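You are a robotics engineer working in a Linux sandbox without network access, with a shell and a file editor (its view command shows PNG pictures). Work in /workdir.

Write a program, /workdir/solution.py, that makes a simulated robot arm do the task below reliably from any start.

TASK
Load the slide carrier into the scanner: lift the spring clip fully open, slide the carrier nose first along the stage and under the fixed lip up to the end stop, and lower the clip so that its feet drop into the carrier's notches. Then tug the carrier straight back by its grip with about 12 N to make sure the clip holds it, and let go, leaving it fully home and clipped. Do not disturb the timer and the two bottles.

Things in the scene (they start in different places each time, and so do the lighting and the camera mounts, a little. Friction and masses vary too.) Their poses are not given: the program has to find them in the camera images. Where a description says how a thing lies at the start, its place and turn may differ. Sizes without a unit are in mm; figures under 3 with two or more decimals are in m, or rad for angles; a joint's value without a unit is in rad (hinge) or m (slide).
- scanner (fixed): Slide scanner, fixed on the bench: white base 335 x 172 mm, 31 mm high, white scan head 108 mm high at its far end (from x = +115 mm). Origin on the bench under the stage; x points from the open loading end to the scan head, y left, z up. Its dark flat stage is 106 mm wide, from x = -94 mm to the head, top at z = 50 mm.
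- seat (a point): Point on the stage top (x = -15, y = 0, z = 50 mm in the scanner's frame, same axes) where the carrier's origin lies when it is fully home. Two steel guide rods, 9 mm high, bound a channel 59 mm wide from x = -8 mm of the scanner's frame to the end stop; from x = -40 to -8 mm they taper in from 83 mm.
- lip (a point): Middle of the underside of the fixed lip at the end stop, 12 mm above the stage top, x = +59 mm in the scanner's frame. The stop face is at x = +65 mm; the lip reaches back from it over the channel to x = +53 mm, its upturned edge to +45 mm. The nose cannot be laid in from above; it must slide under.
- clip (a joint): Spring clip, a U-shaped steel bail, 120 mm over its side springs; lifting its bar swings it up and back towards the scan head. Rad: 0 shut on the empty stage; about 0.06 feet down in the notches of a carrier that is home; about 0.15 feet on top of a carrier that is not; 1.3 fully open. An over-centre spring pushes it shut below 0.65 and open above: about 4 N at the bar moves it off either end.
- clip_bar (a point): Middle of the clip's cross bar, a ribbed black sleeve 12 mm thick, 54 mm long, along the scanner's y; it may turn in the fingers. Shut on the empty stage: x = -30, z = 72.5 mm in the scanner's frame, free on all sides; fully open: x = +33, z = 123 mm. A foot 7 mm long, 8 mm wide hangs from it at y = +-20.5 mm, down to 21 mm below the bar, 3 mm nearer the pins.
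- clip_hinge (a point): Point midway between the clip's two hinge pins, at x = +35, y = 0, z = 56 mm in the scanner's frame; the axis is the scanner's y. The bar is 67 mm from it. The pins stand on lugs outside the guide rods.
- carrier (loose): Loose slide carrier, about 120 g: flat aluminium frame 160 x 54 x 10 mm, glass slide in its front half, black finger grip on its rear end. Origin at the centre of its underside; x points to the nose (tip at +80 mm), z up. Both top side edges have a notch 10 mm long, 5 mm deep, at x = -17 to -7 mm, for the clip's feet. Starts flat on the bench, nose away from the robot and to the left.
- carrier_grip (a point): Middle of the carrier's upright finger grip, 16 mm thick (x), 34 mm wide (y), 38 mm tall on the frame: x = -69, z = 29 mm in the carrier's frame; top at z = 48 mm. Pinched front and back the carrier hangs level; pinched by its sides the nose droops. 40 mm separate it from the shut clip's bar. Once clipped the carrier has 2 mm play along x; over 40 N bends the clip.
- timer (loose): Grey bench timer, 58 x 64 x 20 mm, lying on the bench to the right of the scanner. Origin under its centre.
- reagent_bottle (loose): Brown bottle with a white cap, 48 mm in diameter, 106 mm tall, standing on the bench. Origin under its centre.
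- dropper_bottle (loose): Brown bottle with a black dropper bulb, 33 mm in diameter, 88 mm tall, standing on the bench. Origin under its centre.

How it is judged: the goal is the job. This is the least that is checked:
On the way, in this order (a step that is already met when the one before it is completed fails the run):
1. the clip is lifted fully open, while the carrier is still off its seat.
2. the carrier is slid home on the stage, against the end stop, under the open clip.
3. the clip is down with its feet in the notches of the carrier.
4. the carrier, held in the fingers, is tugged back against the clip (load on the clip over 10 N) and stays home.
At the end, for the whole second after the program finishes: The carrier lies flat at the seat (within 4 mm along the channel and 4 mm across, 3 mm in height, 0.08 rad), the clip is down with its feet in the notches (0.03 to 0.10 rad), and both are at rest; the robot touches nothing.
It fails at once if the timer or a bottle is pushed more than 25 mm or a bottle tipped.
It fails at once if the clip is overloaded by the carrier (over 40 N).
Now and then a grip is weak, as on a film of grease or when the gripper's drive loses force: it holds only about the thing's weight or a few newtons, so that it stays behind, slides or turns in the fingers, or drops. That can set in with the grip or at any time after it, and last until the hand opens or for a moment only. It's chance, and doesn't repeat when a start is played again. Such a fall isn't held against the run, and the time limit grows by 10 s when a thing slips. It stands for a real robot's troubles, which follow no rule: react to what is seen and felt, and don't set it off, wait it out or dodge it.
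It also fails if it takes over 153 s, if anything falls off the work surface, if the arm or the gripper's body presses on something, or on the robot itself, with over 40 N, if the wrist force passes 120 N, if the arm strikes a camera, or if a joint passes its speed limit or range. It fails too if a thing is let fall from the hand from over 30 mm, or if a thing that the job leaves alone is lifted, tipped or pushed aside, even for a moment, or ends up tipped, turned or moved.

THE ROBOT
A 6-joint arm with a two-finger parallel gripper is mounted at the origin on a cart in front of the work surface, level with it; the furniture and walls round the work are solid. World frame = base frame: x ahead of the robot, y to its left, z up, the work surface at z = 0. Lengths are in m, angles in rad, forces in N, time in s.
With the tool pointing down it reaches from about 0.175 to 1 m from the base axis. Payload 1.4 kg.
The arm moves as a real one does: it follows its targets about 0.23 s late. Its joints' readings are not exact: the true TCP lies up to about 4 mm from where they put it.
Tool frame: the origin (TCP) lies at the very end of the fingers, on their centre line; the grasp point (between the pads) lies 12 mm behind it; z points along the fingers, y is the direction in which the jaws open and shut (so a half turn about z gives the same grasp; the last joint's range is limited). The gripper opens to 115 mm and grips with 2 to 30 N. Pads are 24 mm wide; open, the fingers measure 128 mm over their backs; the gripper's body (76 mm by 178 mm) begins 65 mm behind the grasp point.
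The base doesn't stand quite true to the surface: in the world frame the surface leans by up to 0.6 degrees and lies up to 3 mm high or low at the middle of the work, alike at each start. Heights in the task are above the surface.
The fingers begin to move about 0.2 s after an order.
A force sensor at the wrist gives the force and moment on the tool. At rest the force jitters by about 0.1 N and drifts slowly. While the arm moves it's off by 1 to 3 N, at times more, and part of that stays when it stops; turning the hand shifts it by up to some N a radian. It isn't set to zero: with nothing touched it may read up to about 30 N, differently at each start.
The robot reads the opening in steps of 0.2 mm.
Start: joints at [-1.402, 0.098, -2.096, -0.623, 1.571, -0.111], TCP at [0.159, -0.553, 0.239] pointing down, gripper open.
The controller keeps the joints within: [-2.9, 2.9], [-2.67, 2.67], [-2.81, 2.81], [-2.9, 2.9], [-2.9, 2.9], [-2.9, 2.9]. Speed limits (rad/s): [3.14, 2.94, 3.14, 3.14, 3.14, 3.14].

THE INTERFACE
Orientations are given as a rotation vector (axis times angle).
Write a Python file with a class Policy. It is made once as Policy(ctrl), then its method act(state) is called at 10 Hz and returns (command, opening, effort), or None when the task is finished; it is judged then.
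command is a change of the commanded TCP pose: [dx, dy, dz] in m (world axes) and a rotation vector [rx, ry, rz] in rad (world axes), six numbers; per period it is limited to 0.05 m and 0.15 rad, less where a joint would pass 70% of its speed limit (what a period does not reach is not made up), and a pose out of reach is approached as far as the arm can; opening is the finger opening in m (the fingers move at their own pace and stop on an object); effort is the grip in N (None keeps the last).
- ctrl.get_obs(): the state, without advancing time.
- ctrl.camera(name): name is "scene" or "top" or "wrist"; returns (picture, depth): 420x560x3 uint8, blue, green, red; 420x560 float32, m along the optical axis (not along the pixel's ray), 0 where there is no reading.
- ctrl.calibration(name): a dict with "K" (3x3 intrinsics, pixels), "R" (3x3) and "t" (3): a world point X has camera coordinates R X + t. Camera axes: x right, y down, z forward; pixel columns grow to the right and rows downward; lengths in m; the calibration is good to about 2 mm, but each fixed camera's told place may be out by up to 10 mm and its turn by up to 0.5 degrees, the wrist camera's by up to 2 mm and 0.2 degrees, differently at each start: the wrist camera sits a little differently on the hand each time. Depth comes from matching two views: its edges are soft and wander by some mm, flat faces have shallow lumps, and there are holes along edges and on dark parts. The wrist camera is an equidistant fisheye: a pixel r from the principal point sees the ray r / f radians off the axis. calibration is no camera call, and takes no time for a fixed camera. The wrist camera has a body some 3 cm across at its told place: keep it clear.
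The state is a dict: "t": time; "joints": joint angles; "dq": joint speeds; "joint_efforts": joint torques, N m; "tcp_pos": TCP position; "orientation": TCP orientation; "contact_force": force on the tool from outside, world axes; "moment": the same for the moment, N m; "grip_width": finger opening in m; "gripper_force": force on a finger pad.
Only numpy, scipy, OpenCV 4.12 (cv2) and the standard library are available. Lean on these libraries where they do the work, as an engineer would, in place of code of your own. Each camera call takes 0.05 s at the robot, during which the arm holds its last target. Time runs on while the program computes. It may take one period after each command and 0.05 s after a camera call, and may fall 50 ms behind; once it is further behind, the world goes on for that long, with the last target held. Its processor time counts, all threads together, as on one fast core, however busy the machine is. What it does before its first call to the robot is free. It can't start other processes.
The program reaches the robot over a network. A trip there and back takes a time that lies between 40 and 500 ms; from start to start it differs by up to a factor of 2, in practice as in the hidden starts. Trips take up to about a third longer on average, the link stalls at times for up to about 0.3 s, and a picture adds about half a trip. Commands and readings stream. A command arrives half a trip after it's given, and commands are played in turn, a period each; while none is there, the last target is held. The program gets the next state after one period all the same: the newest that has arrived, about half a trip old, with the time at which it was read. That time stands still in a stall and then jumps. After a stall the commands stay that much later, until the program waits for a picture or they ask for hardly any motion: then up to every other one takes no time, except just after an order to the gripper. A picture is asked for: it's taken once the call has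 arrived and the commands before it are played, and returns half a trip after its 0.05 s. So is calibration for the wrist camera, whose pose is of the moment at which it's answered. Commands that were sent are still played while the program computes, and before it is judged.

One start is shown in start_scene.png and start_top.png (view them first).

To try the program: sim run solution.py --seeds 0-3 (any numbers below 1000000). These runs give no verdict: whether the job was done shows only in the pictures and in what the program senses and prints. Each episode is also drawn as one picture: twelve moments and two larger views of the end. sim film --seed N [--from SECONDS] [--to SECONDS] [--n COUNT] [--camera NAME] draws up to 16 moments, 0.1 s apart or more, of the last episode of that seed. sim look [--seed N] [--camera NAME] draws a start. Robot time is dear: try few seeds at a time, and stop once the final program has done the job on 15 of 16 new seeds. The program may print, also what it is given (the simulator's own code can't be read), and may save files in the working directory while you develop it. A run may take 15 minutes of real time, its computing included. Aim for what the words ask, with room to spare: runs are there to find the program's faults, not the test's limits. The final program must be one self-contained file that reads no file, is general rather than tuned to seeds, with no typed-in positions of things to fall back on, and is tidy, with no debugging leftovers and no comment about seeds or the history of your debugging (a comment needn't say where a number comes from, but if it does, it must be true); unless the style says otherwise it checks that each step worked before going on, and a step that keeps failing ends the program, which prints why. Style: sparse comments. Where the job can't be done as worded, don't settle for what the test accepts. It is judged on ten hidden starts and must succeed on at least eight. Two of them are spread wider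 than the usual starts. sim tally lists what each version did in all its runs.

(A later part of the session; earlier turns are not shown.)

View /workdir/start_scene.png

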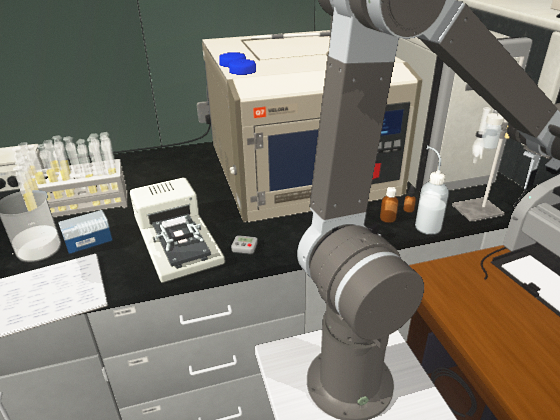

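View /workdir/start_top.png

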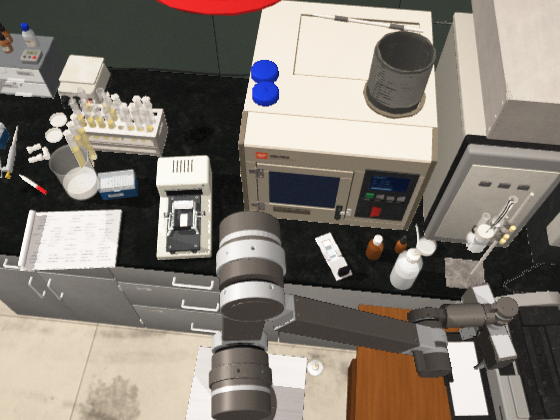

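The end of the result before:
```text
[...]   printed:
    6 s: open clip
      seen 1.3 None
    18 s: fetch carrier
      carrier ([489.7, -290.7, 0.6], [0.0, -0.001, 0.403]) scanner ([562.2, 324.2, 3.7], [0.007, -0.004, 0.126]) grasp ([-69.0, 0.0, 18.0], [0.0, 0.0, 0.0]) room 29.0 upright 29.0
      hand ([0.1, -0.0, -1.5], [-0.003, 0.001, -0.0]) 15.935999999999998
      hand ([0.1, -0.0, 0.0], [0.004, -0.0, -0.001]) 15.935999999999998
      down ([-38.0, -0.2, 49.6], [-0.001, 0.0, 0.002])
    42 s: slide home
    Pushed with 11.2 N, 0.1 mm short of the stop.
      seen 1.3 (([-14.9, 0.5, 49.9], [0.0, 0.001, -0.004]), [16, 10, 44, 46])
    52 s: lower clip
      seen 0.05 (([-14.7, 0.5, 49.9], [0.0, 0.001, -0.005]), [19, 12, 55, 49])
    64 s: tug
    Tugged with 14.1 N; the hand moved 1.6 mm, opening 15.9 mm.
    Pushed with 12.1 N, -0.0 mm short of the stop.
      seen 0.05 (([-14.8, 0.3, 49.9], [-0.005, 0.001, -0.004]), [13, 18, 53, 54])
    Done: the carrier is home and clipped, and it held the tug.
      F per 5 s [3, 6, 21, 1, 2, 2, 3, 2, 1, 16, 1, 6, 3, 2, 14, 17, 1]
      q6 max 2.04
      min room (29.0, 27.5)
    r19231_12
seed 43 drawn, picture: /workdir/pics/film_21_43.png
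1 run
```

```bash
cd /workdir; python3 lg.py r19171_975 2 9.5-15 30-39 50-54| cut -c1-120; sim film --seed 37 --from 11 --to 14 --n 4 --camera top;  sim film --seed 37 --from 11 --to 14 --n 4 --camera scene; python3 vw.py r19171_975
```

View /workdir/pics/v.png

```text
--
9.50 [ -28.1   -0.0   68.1] [ -30.0   -0.1   62.6] F [   0.0    0.0    0.0] w 0 11.7 g 7.0
9.61 [ -25.0   -0.0   75.5] [ -30.0   -0.1   62.6] F [   0.1   -0.2   -0.0] w 0 11.7 g 7.0
9.87 [ -21.1    0.0   82.4] [ -30.0   -0.1   62.6] F [   0.3    0.0    0.1] w 0 11.7 g 7.0
10.01 [ -16.4    0.0   88.8] [ -30.0   -0.1   63.0] F [   6.3    1.1   -6.3] w 0 11.7 g 7.0
10.23 [ -10.9    0.0   94.6] [ -28.6   -0.2   67.8] F [   3.9    1.4   -6.3] w 0 11.7 g 7.0
10.41 [  -4.8   -0.0   99.7] [ -26.5   -0.2   73.7] F [  -2.1    0.6   -3.8] w 0 11.7 g 7.0
10.62 [   1.9   -0.0  104.1] [ -22.8   -0.2   81.4] F [ -12.0   -1.4    3.2] w 0 12.0 g 7.0
10.79 [   9.0    0.0  107.6] [ -19.5   -0.2   86.5] F [ -14.9   -2.1    6.2] w 0 12.4 g 7.0
11.08 [  16.6   -0.0  110.3] [ -11.0   -0.2   95.5] F [ -14.4   -2.7   10.2] w 0 16.2 g 7.0
11.28 [  24.3   -0.0  112.0] [  -3.6   -0.2  101.8] F [ -14.7   -2.5   14.6] w 0 18.4 g 7.0
11.47 [  29.9    0.0  112.8] [   4.0   -0.1  106.9] F [  -2.5   -0.9    1.8] w 0 11.7 g 7.0
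11.68 [  31.5   -0.0  113.0] [  11.5   -0.1  109.5] F [  -2.2   -0.7    3.7] w 0 11.7 g 7.0
11.88 [  31.5   -0.0  113.0] [  18.3   -0.1  111.0] F [  -0.3   -0.2    3.1] w 0 11.7 g 7.0
12.09 [  31.5   -0.0  113.0] [  25.4   -0.2  111.8] F [   0.6   -0.4    0.6] w 0 11.7 g 7.0
12.18 [  31.5   -0.0  113.0] [  27.4   -0.2  111.9] F [   0.8    0.3   -0.7] w 0 11.7 g 7.0
12.47 [  31.5   -0.0  113.0] [  30.3   -0.2  112.1] F [   1.3    0.3   -3.8] w 0 11.7 g 7.0
12.60 [  31.5   -0.0  113.0] [  30.6   -0.2  112.2] F [   1.6    0.5   -5.2] w 0 11.7 g 7.0
12.88 [  31.5   -0.0  113.0] [  30.8   -0.2  112.3] F [   2.0    0.5   -7.6] w 0 11.7 g 7.0
13.10 [  31.5   -0.0  113.0] [  30.9   -0.2  112.3] F [   1.8    0.6   -9.2] w 34 11.7 g 7.0
13.25 [  31.5   -0.0  113.0] [  30.9   -0.2  112.3] F [   2.1    0.5  -10.3] w 34 11.7 g 7.0
13.47 [  31.5   -0.0  113.0] [  31.0   -0.2  112.4] F [   2.7    0.5  -11.5] w 34 12.0 g 6.0
13.62 [  31.5   -0.0  113.0] [  32.4   -0.1  113.7] F [  -1.1   -0.9   -0.3] w 34 16.2 g 0.0
13.89 [  31.6    0.0  128.0] [  33.8    0.1  115.4] F [  -0.7   -0.4    0.3] w 34 33.9 g 0.0
14.10 [  31.7    0.1  150.9] [  33.8    0.1  115.4] F [  -0.9   -0.2    0.1] w 34 34.1 g 0.0
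14.25 [  28.0    3.5  154.9] [  33.8    0.1  115.4] F [  -0.9   -0.5    0.2] w 34 34.1 g 0.0
14.43 [   9.4   20.2  154.9] [  32.5   -0.1  118.3] F [  -0.2   -0.2   -0.1] w 34 34.1 g 0.0
14.66 [ -20.4   46.9  155.0] [  32.1   -0.1  139.1] F [  -0.4   -0.7    0.9] w 34 34.1 g 0.0
14.88 [ -38.9   63.6  155.0] [  31.7    0.6  153.0] F [  -1.1   -1.1    0.9] w 34 34.1 g 0.0
--
30.01 [-224.8  -72.8  106.8] [-228.5 -200.9  106.8] F [   0.0    0.0    0.0] w 0 15.9 g 25.0
30.21 [-210.4  -46.4  106.6] [-229.7 -167.2  106.6] F [   0.6   -2.0    0.1] w 0 15.9 g 25.0
30.42 [-185.2  -27.3  106.4] [-230.0 -131.9  106.7] F [  -0.3   -2.3    0.6] w 0 15.9 g 25.0
30.52 [-156.1  -12.2  104.4] [-229.2 -113.7  107.0] F [   0.3   -2.1    0.7] w 0 15.9 g 25.0
30.77 [-136.6   -2.9   99.8] [-222.9  -74.1  107.0] F [   0.2   -1.5    0.5] w 0 15.9 g 25.0
31.00 [-129.2   -0.0   95.4] [-205.6  -45.7  106.9] F [   0.0   -1.0    0.4] w 0 15.9 g 25.0
31.22 [-129.0   -0.0   95.0] [-178.1  -25.3  106.5] F [  -0.9   -0.1    2.0] w 0 15.9 g 25.0
31.40 [-129.0   -0.0   95.0] [-154.9  -12.4  103.7] F [   0.3   -2.2    0.6] w 0 15.9 g 25.0
31.59 [-129.0   -0.0   95.0] [-138.5   -4.3   99.3] F [   0.2   -0.8    1.5] w 0 15.9 g 25.0
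31.73 [-129.0   -0.0   95.0] [-133.2   -1.8   96.3] F [   0.4   -1.5    0.9] w 0 15.9 g 25.0
32.00 [-129.0   -0.0   95.0] [-129.8   -0.5   95.5] F [   0.2   -1.6    0.5] w 0 15.9 g 25.0
32.85 [-129.2   -0.3   90.0] [-129.0   -0.1   95.1] F [   0.1   -1.6    0.8] w 0 15.9 g 25.0
33.02 [-129.4   -0.7   81.3] [-129.0   -0.1   95.1] F [   0.1   -1.8    0.7] w 0 15.9 g 25.0
33.27 [-129.5   -0.8   78.9] [-128.9   -0.1   95.1] F [   0.3   -1.7    0.8] w 0 15.9 g 8.0
33.50 [-129.5   -0.8   77.4] [-128.3   -0.1   92.2] F [   0.6   -1.5    1.1] w 0 15.9 g 8.0
33.71 [-129.5   -0.8   74.4] [-129.2   -0.6   84.5] F [   0.0   -2.2    0.7] w 0 15.9 g 8.0
33.87 [-129.5   -0.8   71.4] [-129.7   -0.9   80.4] F [  -0.3   -2.0    1.1] w 0 15.9 g 8.0
34.08 [-129.5   -0.8   69.4] [-129.3   -0.9   78.9] F [   0.5   -1.5    1.0] w 0 15.9 g 8.0
34.25 [-128.9   -0.8   69.2] [-129.4   -0.9   76.8] F [   0.5   -1.9    1.2] w 0 15.9 g 8.0
34.48 [-125.8   -0.8   69.2] [-129.5   -0.9   73.1] F [  -0.8   -2.1    3.5] w 0 15.9 g 8.0
34.70 [-120.8   -0.8   69.2] [-128.5   -0.7   71.9] F [  -1.6   -1.6    9.4] w 0 16.2 g 8.1
34.89 [-115.8   -0.8   69.2] [-128.4   -0.7   70.9] F [  -2.3   -1.6   10.4] w 0 16.7 g 8.2
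35.08 [-110.9   -0.8   69.2] [-127.1   -0.5   70.9] F [  -1.9   -2.4   10.4] w 0 16.7 g 8.1
35.26 [-108.0   -0.8   69.2] [-124.0    0.1   71.0] F [  -2.5   -1.8   11.0] w 0 16.7 g 8.1
35.49 [-107.5   -0.8   69.2] [-118.4    0.4   71.3] F [  -2.6   -2.4   12.2] w 0 16.7 g 8.0
35.67 [-107.5   -0.8   69.2] [-113.6    0.5   71.6] F [  -2.6   -1.9   13.9] w 0 16.4 g 7.9
35.83 [-107.5   -0.8   69.2] [-109.8    0.5   71.8] F [  -3.1   -2.3   15.5] w 0 16.4 g 7.9
36.10 [-107.5   -0.8   69.2] [-106.0    0.6   72.1] F [  -2.4   -1.6   15.0] w 0 15.9 g 8.0
36.29 [-107.5   -0.8   69.2] [-105.5    0.6   72.1] F [  -2.6   -1.7   15.2] w 0 15.9 g 8.0
36.50 [-107.5   -0.8   69.2] [-105.4    0.6   72.1] F [  -3.0   -2.0   15.7] w 0 15.9 g 8.0
36.67 [-107.5   -0.8   69.2] [-105.4    0.6   72.1] F [  -3.1   -2.0   15.5] w 0 15.9 g 8.0
36.89 [-107.5   -0.8   69.2] [-105.3    0.6   72.1] F [  -3.0   -1.9   15.3] w 0 15.9 g 8.0
37.08 [-107.5   -0.8   69.2] [-105.3    0.6   72.1] F [  -3.0   -1.8   15.2] w 21 15.9 g 8.0
37.31 [-107.5   -0.8   69.2] [-105.3    0.6   72.1] F [  -2.6   -1.8   15.1] w 21 15.9 g 8.0
37.48 [-107.5   -0.8   69.2] [-105.3    0.6   72.1] F [  -1.8   -1.7   13.7] w 21 15.9 g 6.0
37.70 [-107.5   -0.8   69.2] [-105.9    0.5   71.5] F [   0.2   -0.8    2.1] w 21 17.2 g 0.0
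37.90 [-106.9   -0.3   68.9] [-107.6   -0.3   69.1] F [   0.4   -1.5    2.3] w 21 20.9 g 0.0
38.73 [-105.6    0.6   68.3] [-107.6   -1.0   69.0] F [  -0.0   -1.9    2.5] w 21 20.9 g 0.0
38.92 [-104.9    1.1   68.0] [-107.6   -1.0   69.0] F [  -0.0   -1.7    2.1] w 21 20.9 g 0.0
--
50.05 [  33.5   -0.0  110.0] [  33.6   -0.1  111.0] F [   0.0    0.0    0.0] w 0 34.1 g 0.0
50.27 [  33.5   -0.0  110.0] [  33.6   -0.1  110.6] F [   0.1   -0.1   -0.0] w 0 34.1 g 0.0
50.49 [  33.5   -0.0  110.0] [  33.6   -0.1  110.3] F [  -0.1   -0.3   -0.2] w 0 34.1 g 0.0
50.68 [  33.5   -0.0  110.0] [  33.5   -0.1  110.2] F [  -0.1   -0.3   -0.0] w 0 32.1 g 0.0
50.83 [  33.5   -0.0  110.0] [  33.5   -0.1  110.2] F [  -0.3   -0.3    0.1] w 0 11.7 g 4.7
51.06 [  33.5   -0.0  110.0] [  33.5   -0.1  110.2] F [  -0.2   -0.2    0.1] w 0 11.7 g 7.0
51.28 [  32.4   -0.0  110.0] [  33.5   -0.1  110.2] F [  -0.4   -0.3    0.1] w 0 11.7 g 7.0
51.47 [  26.8    0.0  109.4] [  33.5   -0.1  110.2] F [  -0.1   -0.4    0.1] w 0 11.7 g 7.0
51.68 [  18.0   -0.0  107.6] [  33.5   -0.1  110.2] F [  -0.3   -0.3    0.5] w 0 11.7 g 7.0
51.86 [   9.5    0.0  104.8] [  33.5   -0.1  110.2] F [   1.7    0.3    1.6] w 0 11.7 g 7.0
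52.06 [   1.5   -0.0  100.8] [  31.0   -0.2  110.2] F [   4.4    3.1    2.3] w 0 11.7 g 7.0
52.29 [  -6.0   -0.0   95.8] [  22.4   -0.2  109.2] F [   3.8    2.1    3.3] w 0 11.7 g 7.0
52.45 [ -12.7   -0.0   89.9] [  14.9   -0.2  106.6] F [   2.7    1.9    3.7] w 0 11.7 g 7.0
52.68 [ -16.7   -0.0   85.6] [   4.7   -0.2  101.9] F [   1.4    1.8    1.6] w 0 11.7 g 7.0
52.79 [ -17.6   -0.0   84.6] [   0.7   -0.3   99.8] F [   1.1    1.7    1.2] w 0 11.7 g 7.0
53.08 [ -17.6   -0.0   84.6] [  -8.7   -0.3   93.3] F [   1.3    0.8    0.8] w 0 11.7 g 7.0
53.28 [ -17.6   -0.0   84.6] [ -14.1   -0.3   88.8] F [   0.9    0.5   -0.3] w 0 11.7 g 7.0
53.43 [ -17.6   -0.0   84.6] [ -16.4   -0.3   86.3] F [   0.4    1.0   -0.5] w 0 11.7 g 7.0
53.63 [ -18.0   -0.0   84.1] [ -17.4   -0.3   85.0] F [  -0.0   -0.1   -0.1] w 0 11.7 g 7.0
53.89 [ -19.8   -0.0   81.5] [ -17.5   -0.2   84.8] F [  -0.3   -0.4   -0.2] w 0 11.7 g 7.0
picture: /workdir/pics/part_1_37.png
picture: /workdir/pics/part_2_37.png
```

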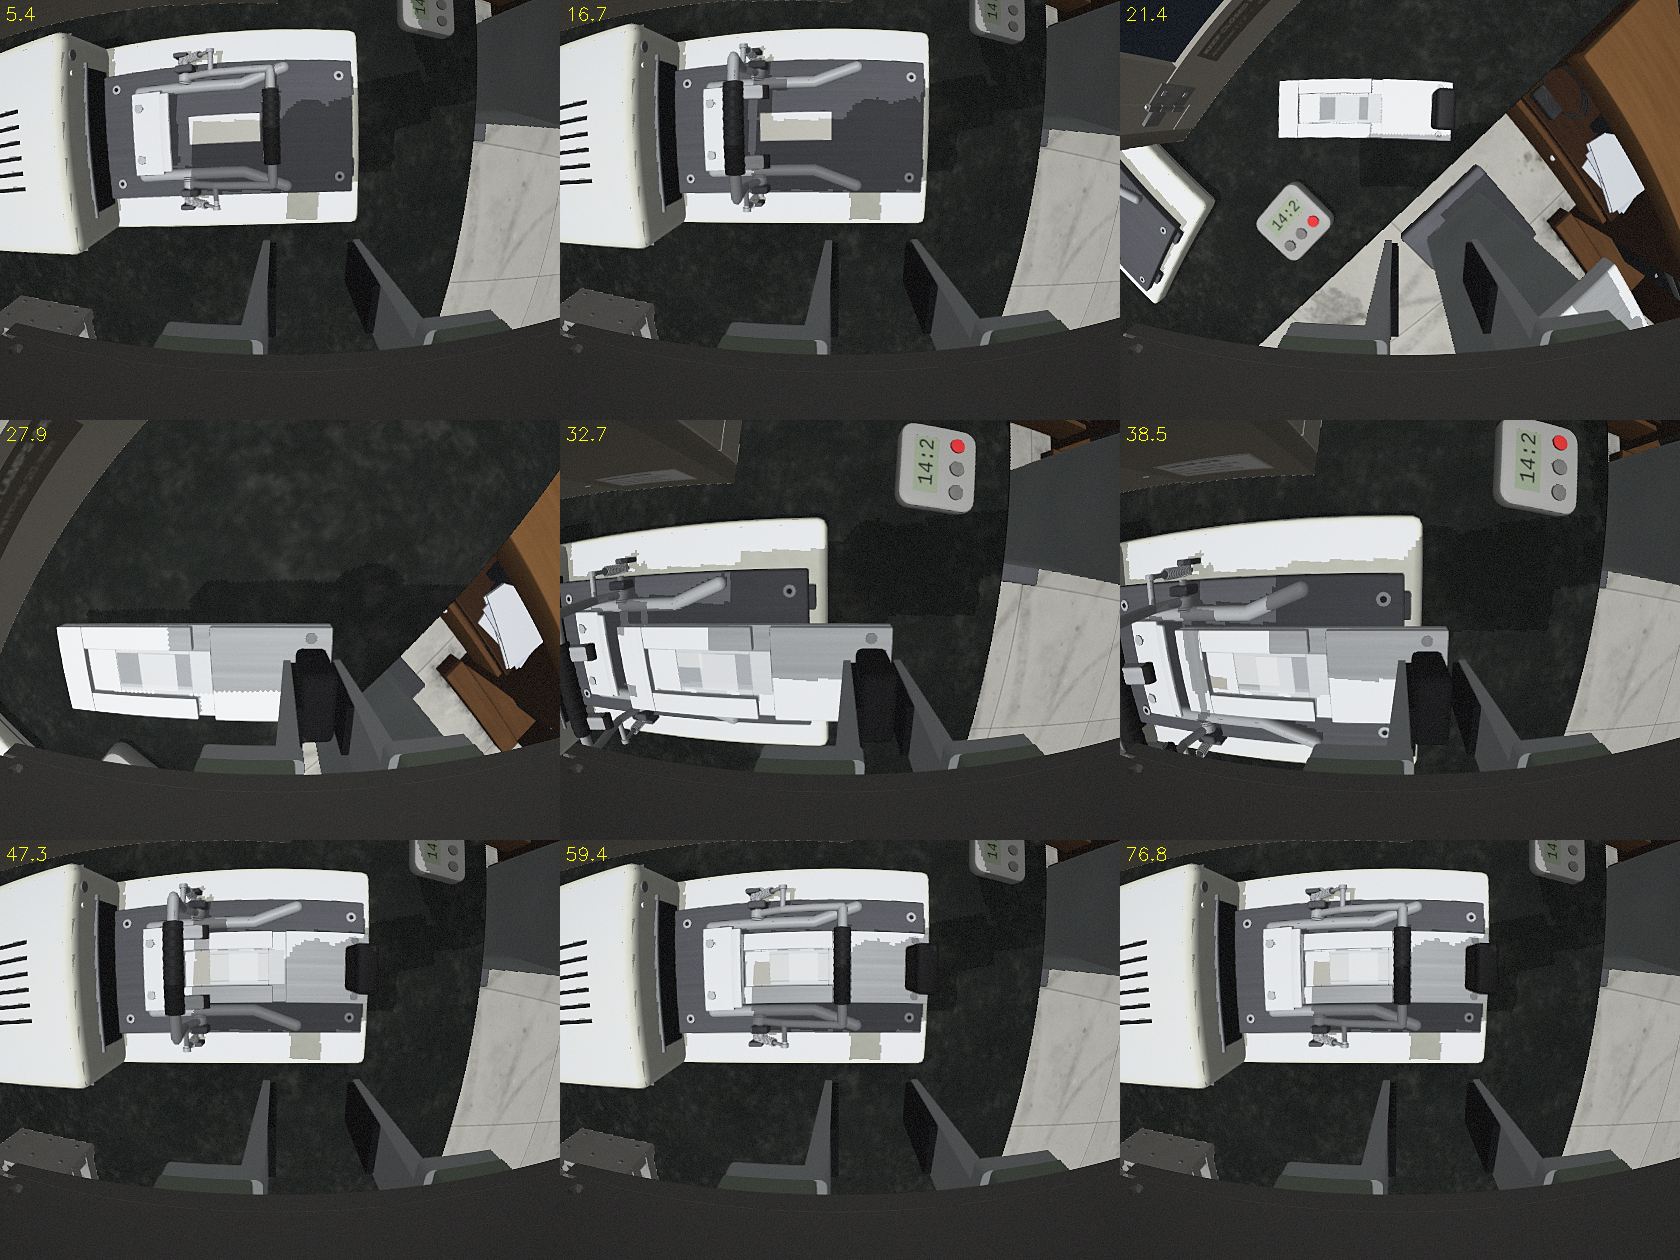

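View /workdir/pics/part_1_37.png

View /workdir/pics/part_2_37.png

```bash
cd /workdir; cat > t5.py <<'E'
from u import *
d=pickle.load(open('data/w6.pkl','rb'));st=d['top_st'];q=st['joints'][0]
R=np.array([[np.cos(q),-np.sin(q),0],[np.sin(q),np.cos(q),0],[0,0,1]])
im=np.zeros((500,1300,3),'u1')
for n,col in [('top',(0,255,0)),('scene',(0,150,255))]:
    P=cloud(d[n])[(d[n][0][1]>0)&(cv2.morphologyEx(d[n][0][1],cv2.MORPH_GRADIENT,np.ones((3,3)))<.03)]
    P=(P-st['tcp_pos'])@R
    P=P[(P[:,2]>.05)&(P[:,2]<.3)&(P[:,1]>-.2)&(P[:,1]<.12)&(P[:,0]>-.3)&(P[:,0]<.12)]*1500
    for p in P:
        cv2.circle(im,(int(480+p[0]),int(180-p[1])),1,col,-1);cv2.circle(im,(int(1100+p[0]),int(490-p[2])),1,col,-1)
for k in range(-6,3):
    cv2.line(im,(480+k*75,0),(480+k*75,500),(70,70,70));cv2.line(im,(1100+k*75,0),(1100+k*75,500),(70,70,70))
for k in range(-2,5):cv2.line(im,(0,180+k*75),(640,180+k*75),(70,70,70));cv2.line(im,(650,490-(k+2)*75),(1300,490-(k+2)*75),(70,70,70))
cv2.circle(im,(480,180),5,(255,255,255));cv2.imwrite('pics/d.png',im)
E
python3 t5.py
```

View /workdir/pics/d.png

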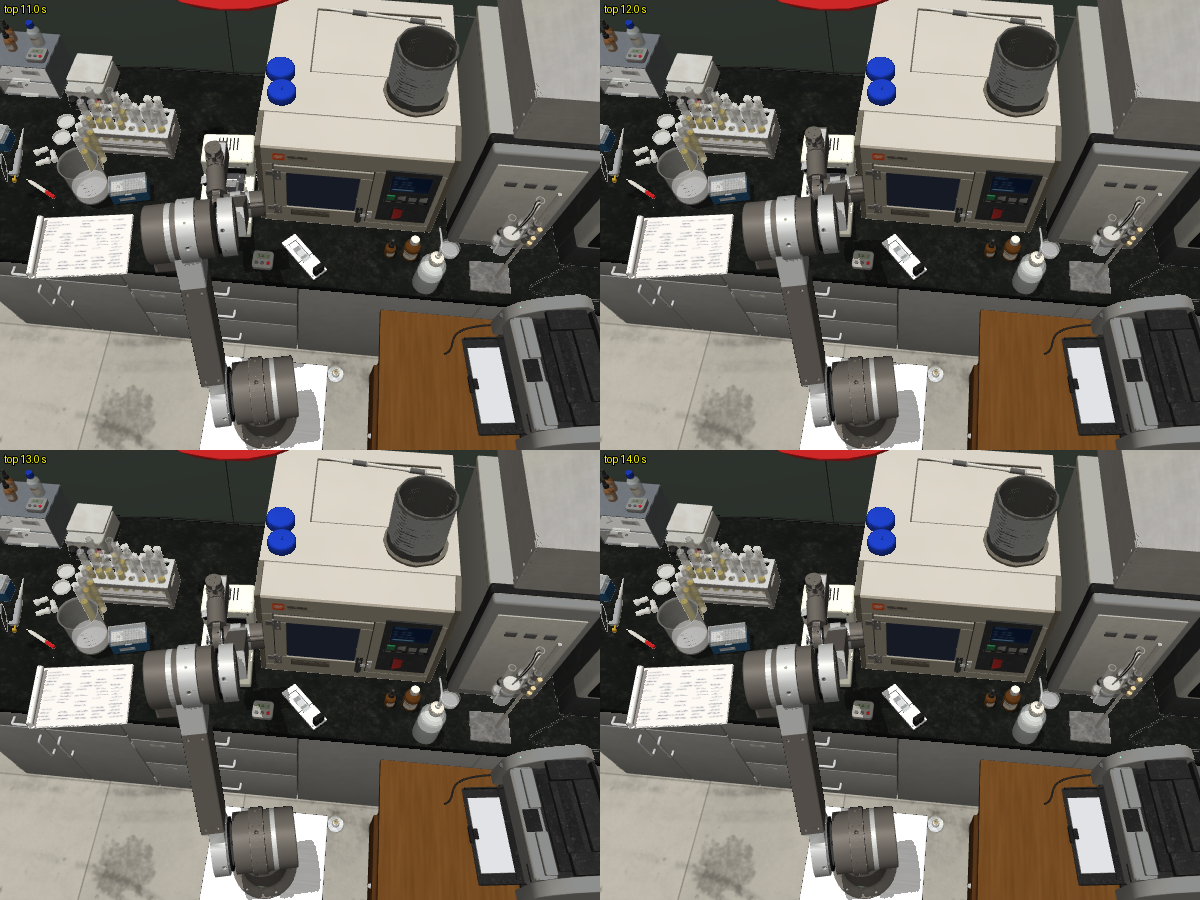

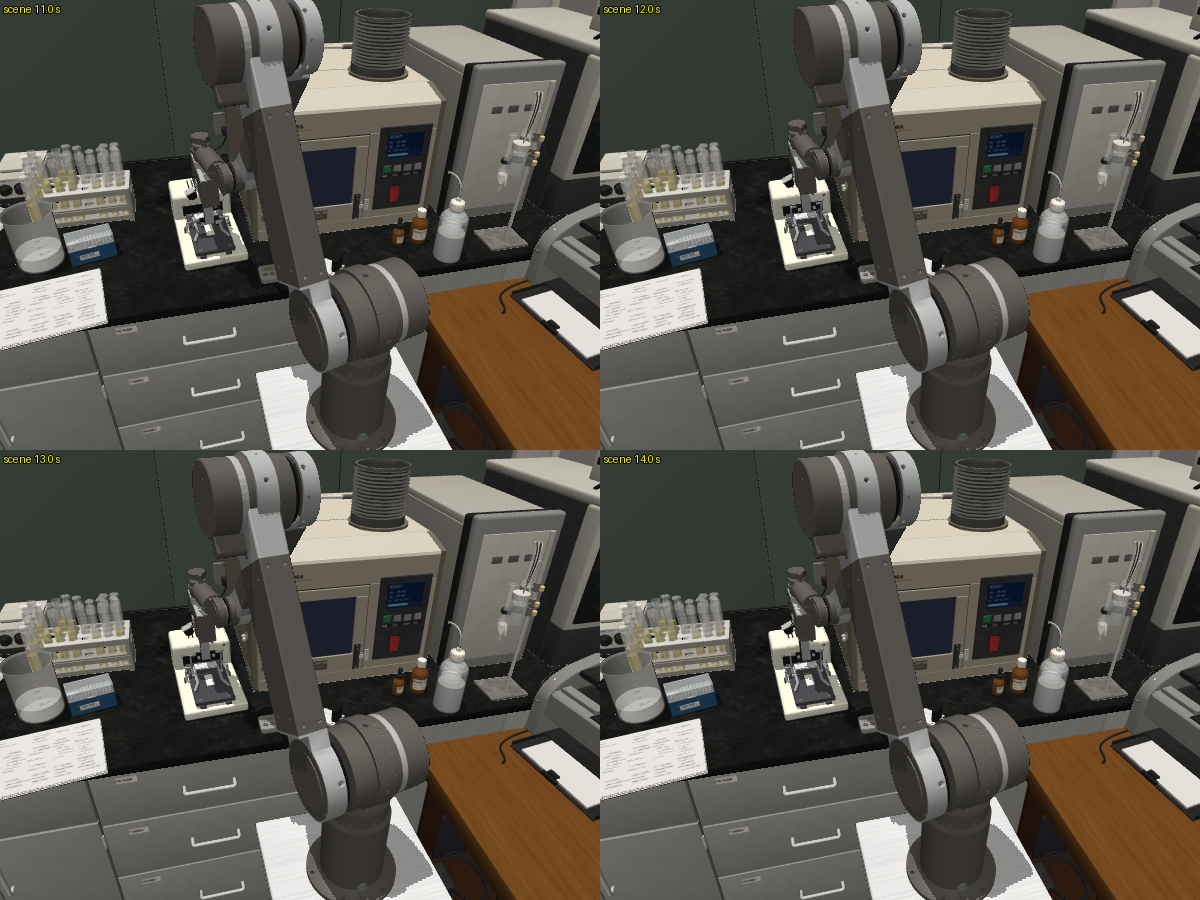

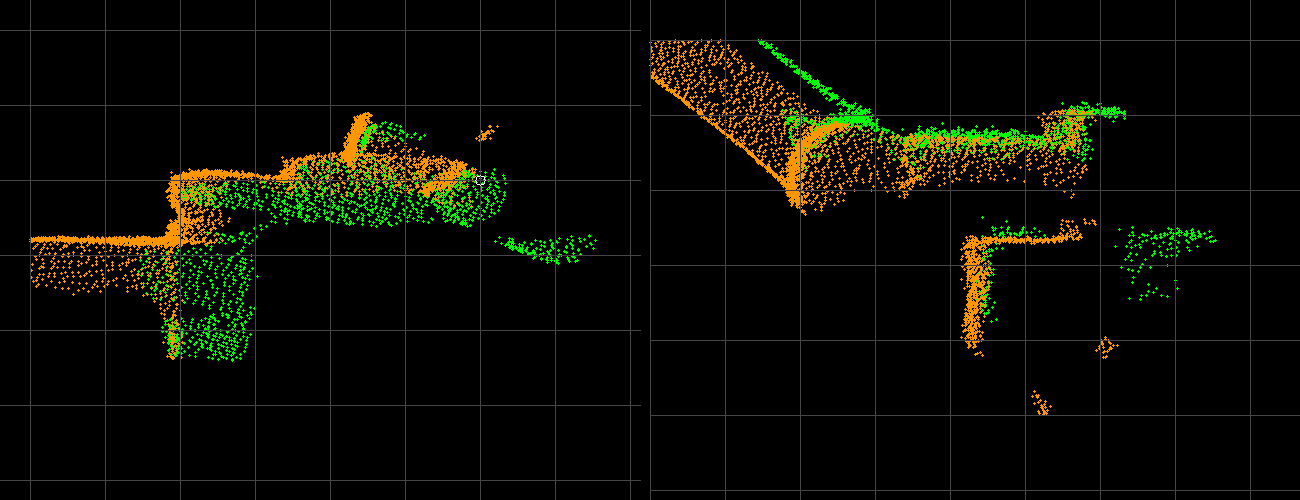

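```bash
cd /workdir; cat > fault.py <<'E'

_B2=Policy
class Policy(_B2):
    n=0;done=0
    def act(s,st):
        r=super().act(st)
        if r is None: return r
        if not s.n and s.scanner is not None:
            p=local(s.scanner,s.target[:3,3]);w=s.width()
            if FAULT=='mid' and not s.done and s.opening==0 and s.effort==25 and p[2]>100 and p[1]>-330: s.n=4;s.done=1
            if FAULT=='edge' and not s.done and s.opening==0 and s.effort==25 and p[2]>100 and p[1]>-25: s.n=4;s.done=1
            if FAULT=='bar' and s.done==0 and s.opening==0 and s.effort==7 and p[2]>75: s.n=4;s.done=1
            if FAULT=='bar' and s.done==1 and s.opening==0 and s.effort==7 and s.home and p[0]<-5: s.n=4;s.done=2
            if s.n: print('  FAULT',st['t'])
        if s.n:
            s.n-=1;return r[0],.04,r[2]
        return r
E
for f in mid:10 edge:11 bar:12; do (cat p1.py p2.py devtail.py fault.py; echo "FAULT='${f%:*}'") > f_${f%:*}.py; sim run f_${f%:*}.py --seeds ${f#*:}; done
```

```text
seed 10: ran (92.31 s, 1.43 s of it while the program computed)
  peaks (forces smoothed over 0.04 s; joint_speed as a share of its limit): {'wrist_N': 19.94, 'joint_speed': 0.44}
  printed:
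    6 s: open clip
      seen 1.31 None
    17 s: fetch carrier
      carrier ([492.5, -222.3, -1.3], [0.001, -0.004, 1.029]) scanner ([584.5, 245.5, 1.2], [0.008, -0.006, -0.12]) grasp ([-69.0, -1.8, 18.1], [-0.15, 0.0, 0.0]) room 22.0 upright 19.0
      hand ([0.5, 0.2, -1.1], [-0.0, -0.0, 0.002]) 15.935999999999998
      FAULT 31.7917
    The carrier dropped from the fingers.
    33 s: fetch carrier
      carrier ([476.7, -29.2, -0.2], [0.005, -0.009, 0.639]) scanner ([584.5, 245.5, 1.2], [0.008, -0.006, -0.12]) grasp ([-69.0, 0.0, 18.0], [0.0, 0.0, 0.0]) room 73.0 upright 73.0
      hand ([0.5, 0.0, -0.9], [-0.003, 0.001, 0.003]) 15.935999999999998
      hand ([0.1, 0.0, 0.0], [-0.001, 0.0, -0.002]) 15.935999999999998
      down ([-38.2, 0.0, 50.2], [-0.001, 0.001, 0.001])
    53 s: slide home
    Pushed with 10.4 N, 0.1 mm short of the stop.
      seen 1.31 (([-14.5, 0.0, 49.8], [-0.002, 0.002, -0.002]), [16, 7, 45, 42])
    61 s: lower clip
      seen 0.05 (([-14.2, 0.1, 49.9], [-0.001, 0.001, -0.003]), [10, 13, 53, 54])
    73 s: tug
    Tugged with 13.6 N; the hand moved 1.7 mm, opening 15.9 mm.
    Pushed with 11.9 N, 0.1 mm short of the stop.
      seen 0.05 (([-14.4, 0.1, 49.9], [0.0, 0.0, -0.002]), [12, 9, 56, 54])
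    Done: the carrier is home and clipped, and it held the tug.
      F per 5 s [2, 15, 18, 3, 3, 2, 3, 2, 3, 2, 1, 15, 2, 5, 1, 5, 14, 16]
      q6 max 2.18
      min room (28.0, 26.2)
    r19365_129
seed 10 drawn, picture: /workdir/pics/film_22_10.png
1 run
seed 11: ran (57.75 s, 1.45 s of it while the program computed)
  peaks (forces smoothed over 0.04 s; joint_speed as a share of its limit): {'wrist_N': 20.59, 'joint_speed': 0.43}
  printed:
    7 s: open clip
      seen 1.305 None
    19 s: fetch carrier
      carrier ([489.6, -151.7, -0.8], [0.002, -0.001, 0.657]) scanner ([613.6, 276.2, 1.5], [0.009, -0.001, -0.168]) grasp ([-69.0, 0.0, 18.0], [0.0, 0.0, 0.0]) room 62.0 upright 62.0
      hand ([0.8, -0.1, -1.1], [-0.0, 0.002, 0.001]) 15.935999999999998
      FAULT 36.5167
      hand None 0.49799999999999994
    The carrier dropped from the fingers.
    39 s: fetch carrier
      carrier ([484.5, 256.5, 36.1], [0.009, -0.455, -0.155]) scanner ([613.6, 276.2, 1.5], [0.009, -0.001, -0.168]) grasp ([-69.0, 0.0, 18.0], [0.0, 0.0, 0.0]) room 84.0 upright 84.0
      hand None 0.49799999999999994
    The carrier is not held firmly; putting it back.
    52 s: fetch carrier
    Stopped: the carrier lies too tilted to pick up
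      F per 5 s [2, 2, 19, 6, 2, 2, 2, 2, 2, 7, 2]
      q6 max 2.29
      min room (62.0, 29.1)
    r19428_152
seed 11 drawn, picture: /workdir/pics/film_23_11.png
1 run
seed 12: ran (88.39 s, 1.21 s of it while the program computed)
  peaks (forces smoothed over 0.04 s; joint_speed as a share of its limit): {'wrist_N': 21.37, 'joint_speed': 0.41}
  printed:
    6 s: open clip
      FAULT 9.875
      seen -0.005 None
    16 s: open clip
      seen 1.31 None
    27 s: fetch carrier
      carrier ([508.9, -90.8, 2.5], [0.002, -0.008, 0.639]) scanner ([604.1, 250.4, 4.2], [0.009, -0.006, -0.113]) grasp ([-69.0, 0.0, 18.0], [0.0, 0.0, 0.0]) room 44.0 upright 44.0
      hand ([0.3, -0.4, -1.3], [-0.0, 0.0, 0.001]) 15.935999999999998
      hand ([-0.1, 0.0, 0.0], [-0.001, 0.0, -0.001]) 15.935999999999998
      down ([-38.0, -0.2, 49.9], [-0.002, 0.001, 0.002])
    49 s: slide home
    Pushed with 10.9 N, 0.1 mm short of the stop.
      seen 1.31 (([-14.4, 0.6, 49.9], [-0.0, 0.0, -0.0]), [11, 13, 44, 42])
    58 s: lower clip
      FAULT 62.5167
      seen 0.05 (([-14.1, 0.6, 49.8], [-0.001, 0.0, -0.0]), [18, 17, 52, 50])
    70 s: tug
    Tugged with 13.7 N; the hand moved 1.6 mm, opening 15.9 mm.
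    Pushed with 12.0 N, 0.1 mm short of the stop.
      seen 0.05 (([-14.1, 0.6, 49.8], [-0.001, 0.0, -0.001]), [17, 15, 53, 50])
    Done: the carrier is home and clipped, and it held the tug.
      F per 5 s [2, 9, 13, 1, 21, 2, 2, 2, 2, 1, 16, 2, 15, 3, 4, 14, 18, 1]
      q6 max 2.15
      min room (44.0, 35.6)
    r19470_173
seed 12 drawn, picture: /workdir/pics/film_24_12.png
1 run
```

```bash
cd /workdir; python3 vw.py r19428_152; python3 lg.py r19428_152 2 36-39.5 43-52| cut -c1-120; sim film --seed 11 --from 37 --to 52 --n 12 --camera scene
```

View /workdir/pics/v.png

```text
--
36.05 [-187.0  -89.5  106.4] [-161.6 -252.1  107.9] F [   0.0    0.0    0.0] w 0 15.9 g 25.0
36.23 [-181.5  -59.5  106.2] [-166.3 -222.9  107.8] F [  -0.3   -1.1    1.5] w 0 15.9 g 25.0
36.42 [-164.3  -32.9  106.1] [-171.5 -190.9  107.5] F [   0.6    0.3   -0.5] w 0 15.9 g 25.0
36.62 [-143.7  -12.2  102.7] [-176.8 -157.5  107.2] F [  -0.6   -0.7    0.5] w 0 15.9 g 25.0
36.84 [-131.9   -1.6   98.3] [-183.1 -120.0  106.9] F [  -0.1   -1.1   -0.2] w 0 15.9 g 25.0
37.02 [-129.0   -0.0   95.0] [-185.4  -90.6  106.7] F [  -0.3   -0.6   -0.6] w 0 15.9 g 25.0
37.24 [-129.0   -0.0   95.0] [-178.3  -58.6  106.6] F [  -0.2    0.0    0.3] w 0 15.9 g 25.0
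37.47 [-129.0   -0.0   95.0] [-158.9  -29.6  105.8] F [  -0.2    1.3    2.6] w 0 21.2 g 0.0
37.62 [-129.0   -0.0   95.0] [-145.3  -14.6  103.0] F [  -1.5   -0.3    3.0] w 0 38.6 g 1.6
37.83 [-129.0   -0.0   95.0] [-134.2   -4.4   98.2] F [  -0.3    0.8    0.9] w 0 38.8 g 0.0
37.97 [-129.0   -0.0   95.0] [-131.4   -2.1   95.8] F [  -0.3    0.4    1.7] w 0 20.2 g 0.0
38.27 [-129.0    0.0  100.0] [-129.3   -0.4   95.5] F [  -0.4    0.6    1.4] w 36 0.5 g 0.0
--
43.11 [-128.5   63.3  154.5] [-128.4   63.2  154.7] F [   0.0    0.0    0.0] w 36 36.1 g 0.0
43.42 [-128.5   63.3  154.5] [-128.4   63.2  154.7] F [  -0.1    0.1   -0.3] w 36 36.1 g 0.0
43.56 [-135.1   52.8  146.1] [-128.4   63.2  154.6] F [  -0.1    0.0   -0.1] w 36 36.1 g 0.0
43.63 [-150.4   28.2  126.5] [-128.4   63.2  154.7] F [  -0.2   -0.2   -0.3] w 36 36.1 g 0.0
43.93 [-168.0    0.1  104.1] [-128.4   63.2  154.7] F [  -0.1    0.0    0.1] w 36 36.1 g 0.0
44.19 [-184.3  -26.0   83.2] [-128.4   63.2  154.6] F [  -0.2    0.1    0.0] w 36 36.1 g 0.0
44.39 [-192.8  -39.7   72.3] [-128.5   61.8  153.6] F [   0.4    0.4    0.4] w 36 36.1 g 0.0
44.62 [-193.8  -41.3   69.3] [-137.1   47.6  141.3] F [  -0.9    0.8    1.5] w 36 36.1 g 0.0
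44.69 [-193.8  -41.4   60.5] [-141.9   39.9  135.2] F [  -0.7    0.3    0.0] w 36 36.1 g 0.0
45.00 [-193.8  -41.5   46.5] [-167.2    0.1  101.2] F [  -0.5   -0.2   -0.4] w 36 36.1 g 0.0
45.15 [-193.9  -41.6   32.5] [-179.5  -18.7   85.4] F [   0.1    0.0    0.5] w 36 36.1 g 0.0
45.39 [-193.9  -41.7   23.3] [-191.6  -36.9   71.5] F [  -0.5    0.3    0.3] w 36 36.1 g 0.0
45.62 [-193.9  -41.7   21.0] [-193.0  -40.2   67.7] F [   0.2    0.7   -0.3] w 36 36.1 g 0.0
45.79 [-193.9  -41.7   21.0] [-193.6  -41.2   59.5] F [  -0.8   -0.4   -0.4] w 36 36.1 g 0.0
45.99 [-193.9  -41.7   21.0] [-193.5  -41.4   47.9] F [  -0.4    0.7    1.1] w 36 36.1 g 0.7
46.08 [-193.9  -41.7   21.0] [-193.7  -41.6   42.5] F [  -0.4    0.5    0.8] w 36 36.1 g 0.4
46.42 [-193.9  -41.7   21.0] [-194.1  -42.0   24.6] F [  -1.0    0.1   -0.7] w 36 36.1 g 0.1
46.63 [-193.9  -41.7   21.0] [-193.8  -41.8   22.2] F [  -0.3    0.2    0.2] w 36 36.1 g 0.1
46.77 [-193.9  -41.7   21.0] [-193.7  -41.7   21.9] F [  -0.4    0.3    0.1] w 0 36.1 g 0.1
46.94 [-193.9  -41.7   21.0] [-193.7  -41.7   21.5] F [  -0.8   -0.0    0.1] w 0 36.1 g 0.1
47.12 [-193.9  -41.7   21.0] [-193.8  -41.8   21.3] F [  -0.4    0.2    0.1] w 0 36.1 g 0.0
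47.39 [-193.9  -41.7   21.0] [-193.8  -41.8   21.2] F [  -0.3    0.0   -0.2] w 0 36.1 g 0.0
47.58 [-193.9  -41.7   21.0] [-193.9  -41.8   21.1] F [  -0.5    0.3   -0.0] w 0 36.1 g 0.0
47.77 [-193.9  -41.7   21.0] [-193.9  -41.8   21.1] F [  -0.4    0.3   -0.1] w 0 18.7 g 0.1
47.87 [-193.9  -41.7   21.0] [-193.7  -41.7   21.4] F [  -0.7    0.0    1.8] w 0 15.2 g 18.6
48.23 [-193.9  -41.7   26.0] [-193.7  -41.7   21.4] F [  -0.9   -0.4    1.7] w 0 15.2 g 18.5
48.43 [-193.8  -41.6   40.7] [-193.7  -41.7   21.4] F [  -0.9   -0.2    2.0] w 0 15.2 g 18.5
48.52 [-193.8  -41.5   43.0] [-193.7  -41.7   21.4] F [  -0.9   -0.1    1.7] w 0 15.2 g 18.5
48.73 [-193.8  -41.5   43.0] [-193.7  -41.7   21.4] F [  -0.9   -0.2    1.8] w 0 15.2 g 18.5
49.00 [-193.8  -41.5   43.0] [-193.6  -41.7   22.0] F [  -0.3   -0.1    0.6] w 0 14.7 g 18.2
49.04 [-193.8  -41.5   43.0] [-193.7  -41.7   23.0] F [  -0.0    0.3    0.1] w 0 14.2 g 18.1
49.24 [-193.8  -41.5   43.0] [-193.8  -41.7   34.5] F [  -0.2    0.3    0.5] w 0 2.7 g 0.2
50.57 [-193.8  -41.5   43.0] [-193.8  -41.6   43.1] F [  -0.3    0.3   -0.3] w 36 0.5 g 0.0
50.77 [-193.8  -41.5   43.0] [-193.8  -41.6   43.1] F [  -0.5    0.3   -0.3] w 36 0.5 g 0.0
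50.98 [-193.8  -41.5   43.0] [-193.8  -41.6   43.1] F [  -0.5    0.1   -0.5] w 36 0.5 g 0.0
51.25 [-193.8  -41.5   43.0] [-193.8  -41.6   43.1] F [  -0.4    0.3   -0.3] w 36 0.5 g 0.0
51.45 [-193.8  -41.5   43.0] [-193.9  -41.7   43.1] F [  -1.2    0.2   -0.3] w 36 20.2 g 0.2
51.54 [-193.8  -41.5   43.0] [-193.9  -41.7   43.1] F [  -0.5    0.1   -0.4] w 36 32.6 g 0.0
51.82 [-193.8  -41.4   58.0] [-193.9  -41.7   43.1] F [  -0.3    0.3   -0.2] w 36 36.1 g 0.0
picture: /workdir/pics/part_3_11.png
```

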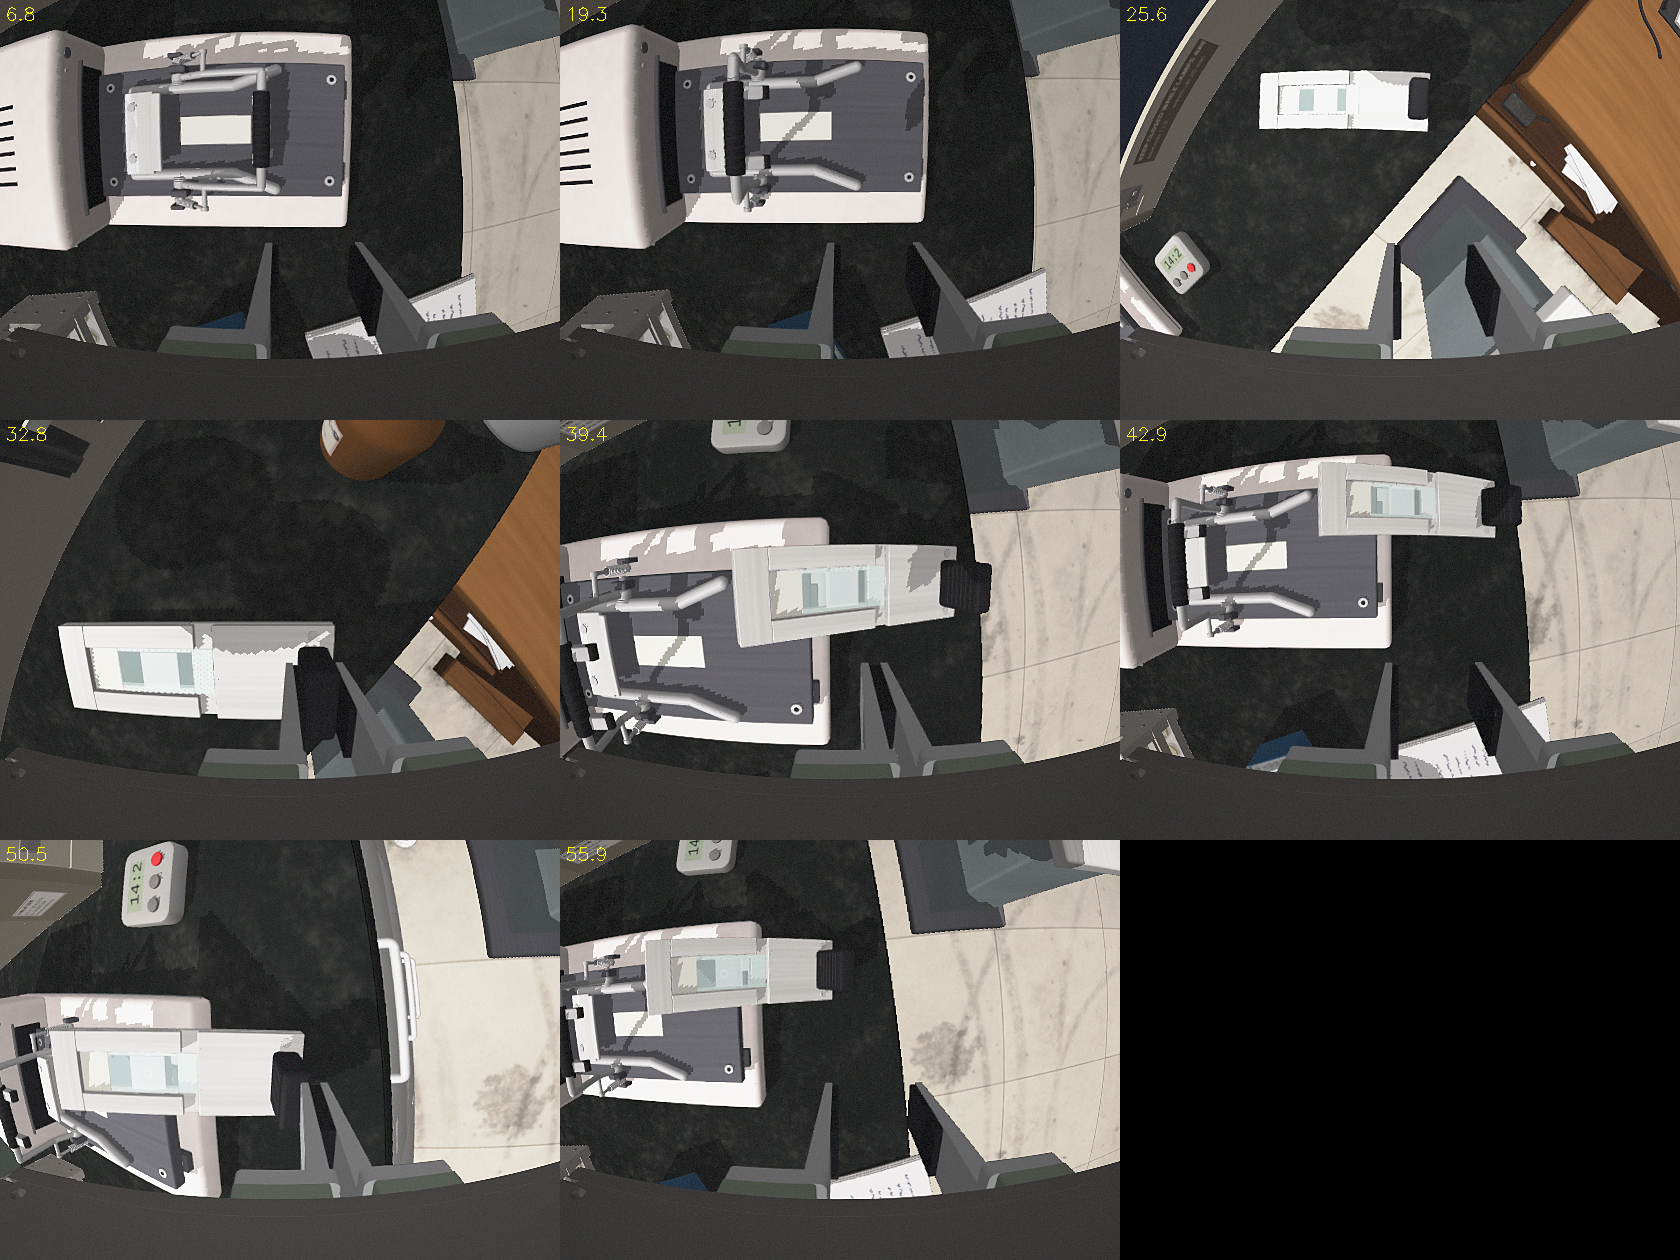

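```bash
cd /workdir; python3 - <<'E'
s=open('p2.py').read()
s=s.replace("above = shift(z=50) @ goal","above = goal @ shift(z=-50)").replace("np.cos(0.6)","np.cos(0.75)")
s=s.replace("[S @ shift(-65, 0, CARRY_Z), S @ shift(-60, 0, STAGE_Z + 27)]","[S @ shift(-65, 0, CARRY_Z), S @ shift(-50, 0, STAGE_Z + 27)]").replace("shift(-60, 0, STAGE_Z + 10)","shift(-50, 0, STAGE_Z + 10)").replace("shift(-60, 0, STAGE_Z + 0.3)","shift(-50, 0, STAGE_Z + 0.3)")
open('p2.py','w').write(s)
s=open('fault.py').read()
s=s.replace("        if s.n:\n","        if FAULT=='short' and getattr(s,'tugs',0)==1 and s.effort==25: return r[0],r[1],3\n        if s.n:\n")
s+='''    def tug(s):
        s.tugs=getattr(s,'tugs',0)+1
        yield from super().tug()
    def push_to_stop(s):
        if FAULT=='short' and not s.done:
            s.done=1
            yield from s.move(hand_at(s.scanner,-84+2.5-3,0,68),speed=20);yield from s.hold(1);yield from s.open(36)
            yield from s.inspect(s.scanner@shift(-18,0,50));s.home=True
        else: yield from super().push_to_stop()
'''
open('fault.py','w').write(s)
E
for f in edge:11 short:13; do (cat p1.py p2.py devtail.py fault.py; echo "FAULT='${f%:*}'") > f_${f%:*}.py; sim run f_${f%:*}.py --seeds ${f#*:}; done
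```

```text
seed 11: ran (103.57 s, 1.51 s of it while the program computed)
  peaks (forces smoothed over 0.04 s; joint_speed as a share of its limit): {'wrist_N': 20.67, 'joint_speed': 0.42}
  printed:
    7 s: open clip
      seen 1.31 None
    19 s: fetch carrier
      carrier ([489.7, -151.7, -0.8], [0.001, -0.0, 0.66]) scanner ([613.7, 276.1, 1.5], [0.009, -0.002, -0.167]) grasp ([-69.0, 0.0, 18.0], [0.0, 0.0, 0.0]) room 62.0 upright 62.0
      hand ([0.9, 0.0, -1.1], [-0.001, 0.002, 0.0]) 15.935999999999998
      FAULT 36.5167
      hand None 0.49799999999999994
    The carrier dropped from the fingers.
    39 s: fetch carrier
      carrier ([482.1, 259.1, 35.2], [0.01, -0.443, -0.167]) scanner ([613.7, 276.1, 1.5], [0.009, -0.002, -0.167]) grasp ([-69.0, 0.0, 18.0], [0.0, 0.0, 0.0]) room 85.0 upright 85.0
      hand ([0.8, -0.2, -0.1], [-0.0, 0.003, -0.002]) 15.935999999999998
      hand ([-0.0, 0.0, 0.0], [0.001, -0.0, 0.002]) 15.935999999999998
      down ([-37.8, -0.2, 50.0], [-0.001, 0.001, -0.001])
    60 s: slide home
    Pushed with 10.0 N, 0.2 mm short of the stop.
      seen 1.31 (([-14.3, 0.4, 49.9], [-0.0, -0.0, -0.001]), [10, 14, 43, 42])
    70 s: lower clip
      seen 0.05 (([-14.7, 0.4, 49.9], [-0.0, -0.0, -0.0]), [17, 17, 53, 55])
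    83 s: tug
    Tugged with 13.5 N; the hand moved 1.7 mm, opening 15.9 mm.
    Pushed with 11.9 N, 0.1 mm short of the stop.
      seen 0.05 (([-14.7, 0.6, 49.9], [-0.0, -0.0, -0.003]), [17, 9, 52, 56])
    Done: the carrier is home and clipped, and it held the tug.
      F per 5 s [2, 1, 21, 5, 2, 2, 2, 2, 1, 2, 2, 2, 15, 15, 4, 6, 1, 8, 14, 18, 0]
      q6 max 2.29
      min room (63.0, 29.1)
    r19575_247
seed 11 drawn, picture: /workdir/pics/film_25_11.png
1 run
seed 13: ran (96.34 s, 1.43 s of it while the program computed)
  peaks (forces smoothed over 0.04 s; joint_speed as a share of its limit): {'wrist_N': 21.64, 'joint_speed': 0.41}
  printed:
    6 s: open clip
      seen 1.3 None
    17 s: fetch carrier
      carrier ([506.4, -183.6, 1.7], [-0.002, -0.002, 0.622]) scanner ([557.4, 287.8, 3.9], [0.008, -0.003, -0.082]) grasp ([-69.0, 0.0, 18.0], [0.0, 0.0, 0.0]) room 40.0 upright 40.0
      hand ([0.3, 0.3, -1.6], [0.002, 0.001, 0.0]) 15.935999999999998
      hand ([-0.1, 0.0, 0.0], [-0.002, 0.0, 0.001]) 15.935999999999998
      down ([-37.9, -0.3, 49.7], [-0.004, 0.0, -0.006])
    40 s: slide home
      seen 1.305 (([-17.3, -0.4, 50.0], [0.003, 0.001, -0.0]), [22, 12, 44, 45])
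    48 s: lower clip
      seen 0.05 (([-15.7, -0.4, 50.0], [0.0, -0.001, 0.002]), [22, 21, 54, 52])
    60 s: tug
    Tugged with 6.2 N; the hand moved 3.1 mm, opening 19.2 mm.
    Pushed with 20.0 N, 0.2 mm short of the stop.
      seen 0.05 (([-14.6, -0.3, 50.0], [-0.0, 0.0, -0.001]), [26, 17, 57, 50])
    78 s: tug
    Tugged with 13.5 N; the hand moved 1.8 mm, opening 15.9 mm.
    Pushed with 12.0 N, 0.3 mm short of the stop.
      seen 0.05 (([-14.6, -0.3, 49.9], [0.002, 0.001, -0.004]), [26, 15, 54, 52])
    Done: the carrier is home and clipped, and it held the tug.
      F per 5 s [3, 12, 20, 2, 3, 1, 3, 2, 0, 1, 6, 10, 5, 7, 17, 1, 7, 14, 18]
      q6 max 2.19
      min room (43.0, 26.0)
    r19644_270
seed 13 drawn, picture: /workdir/pics/film_26_13.png
1 run
```

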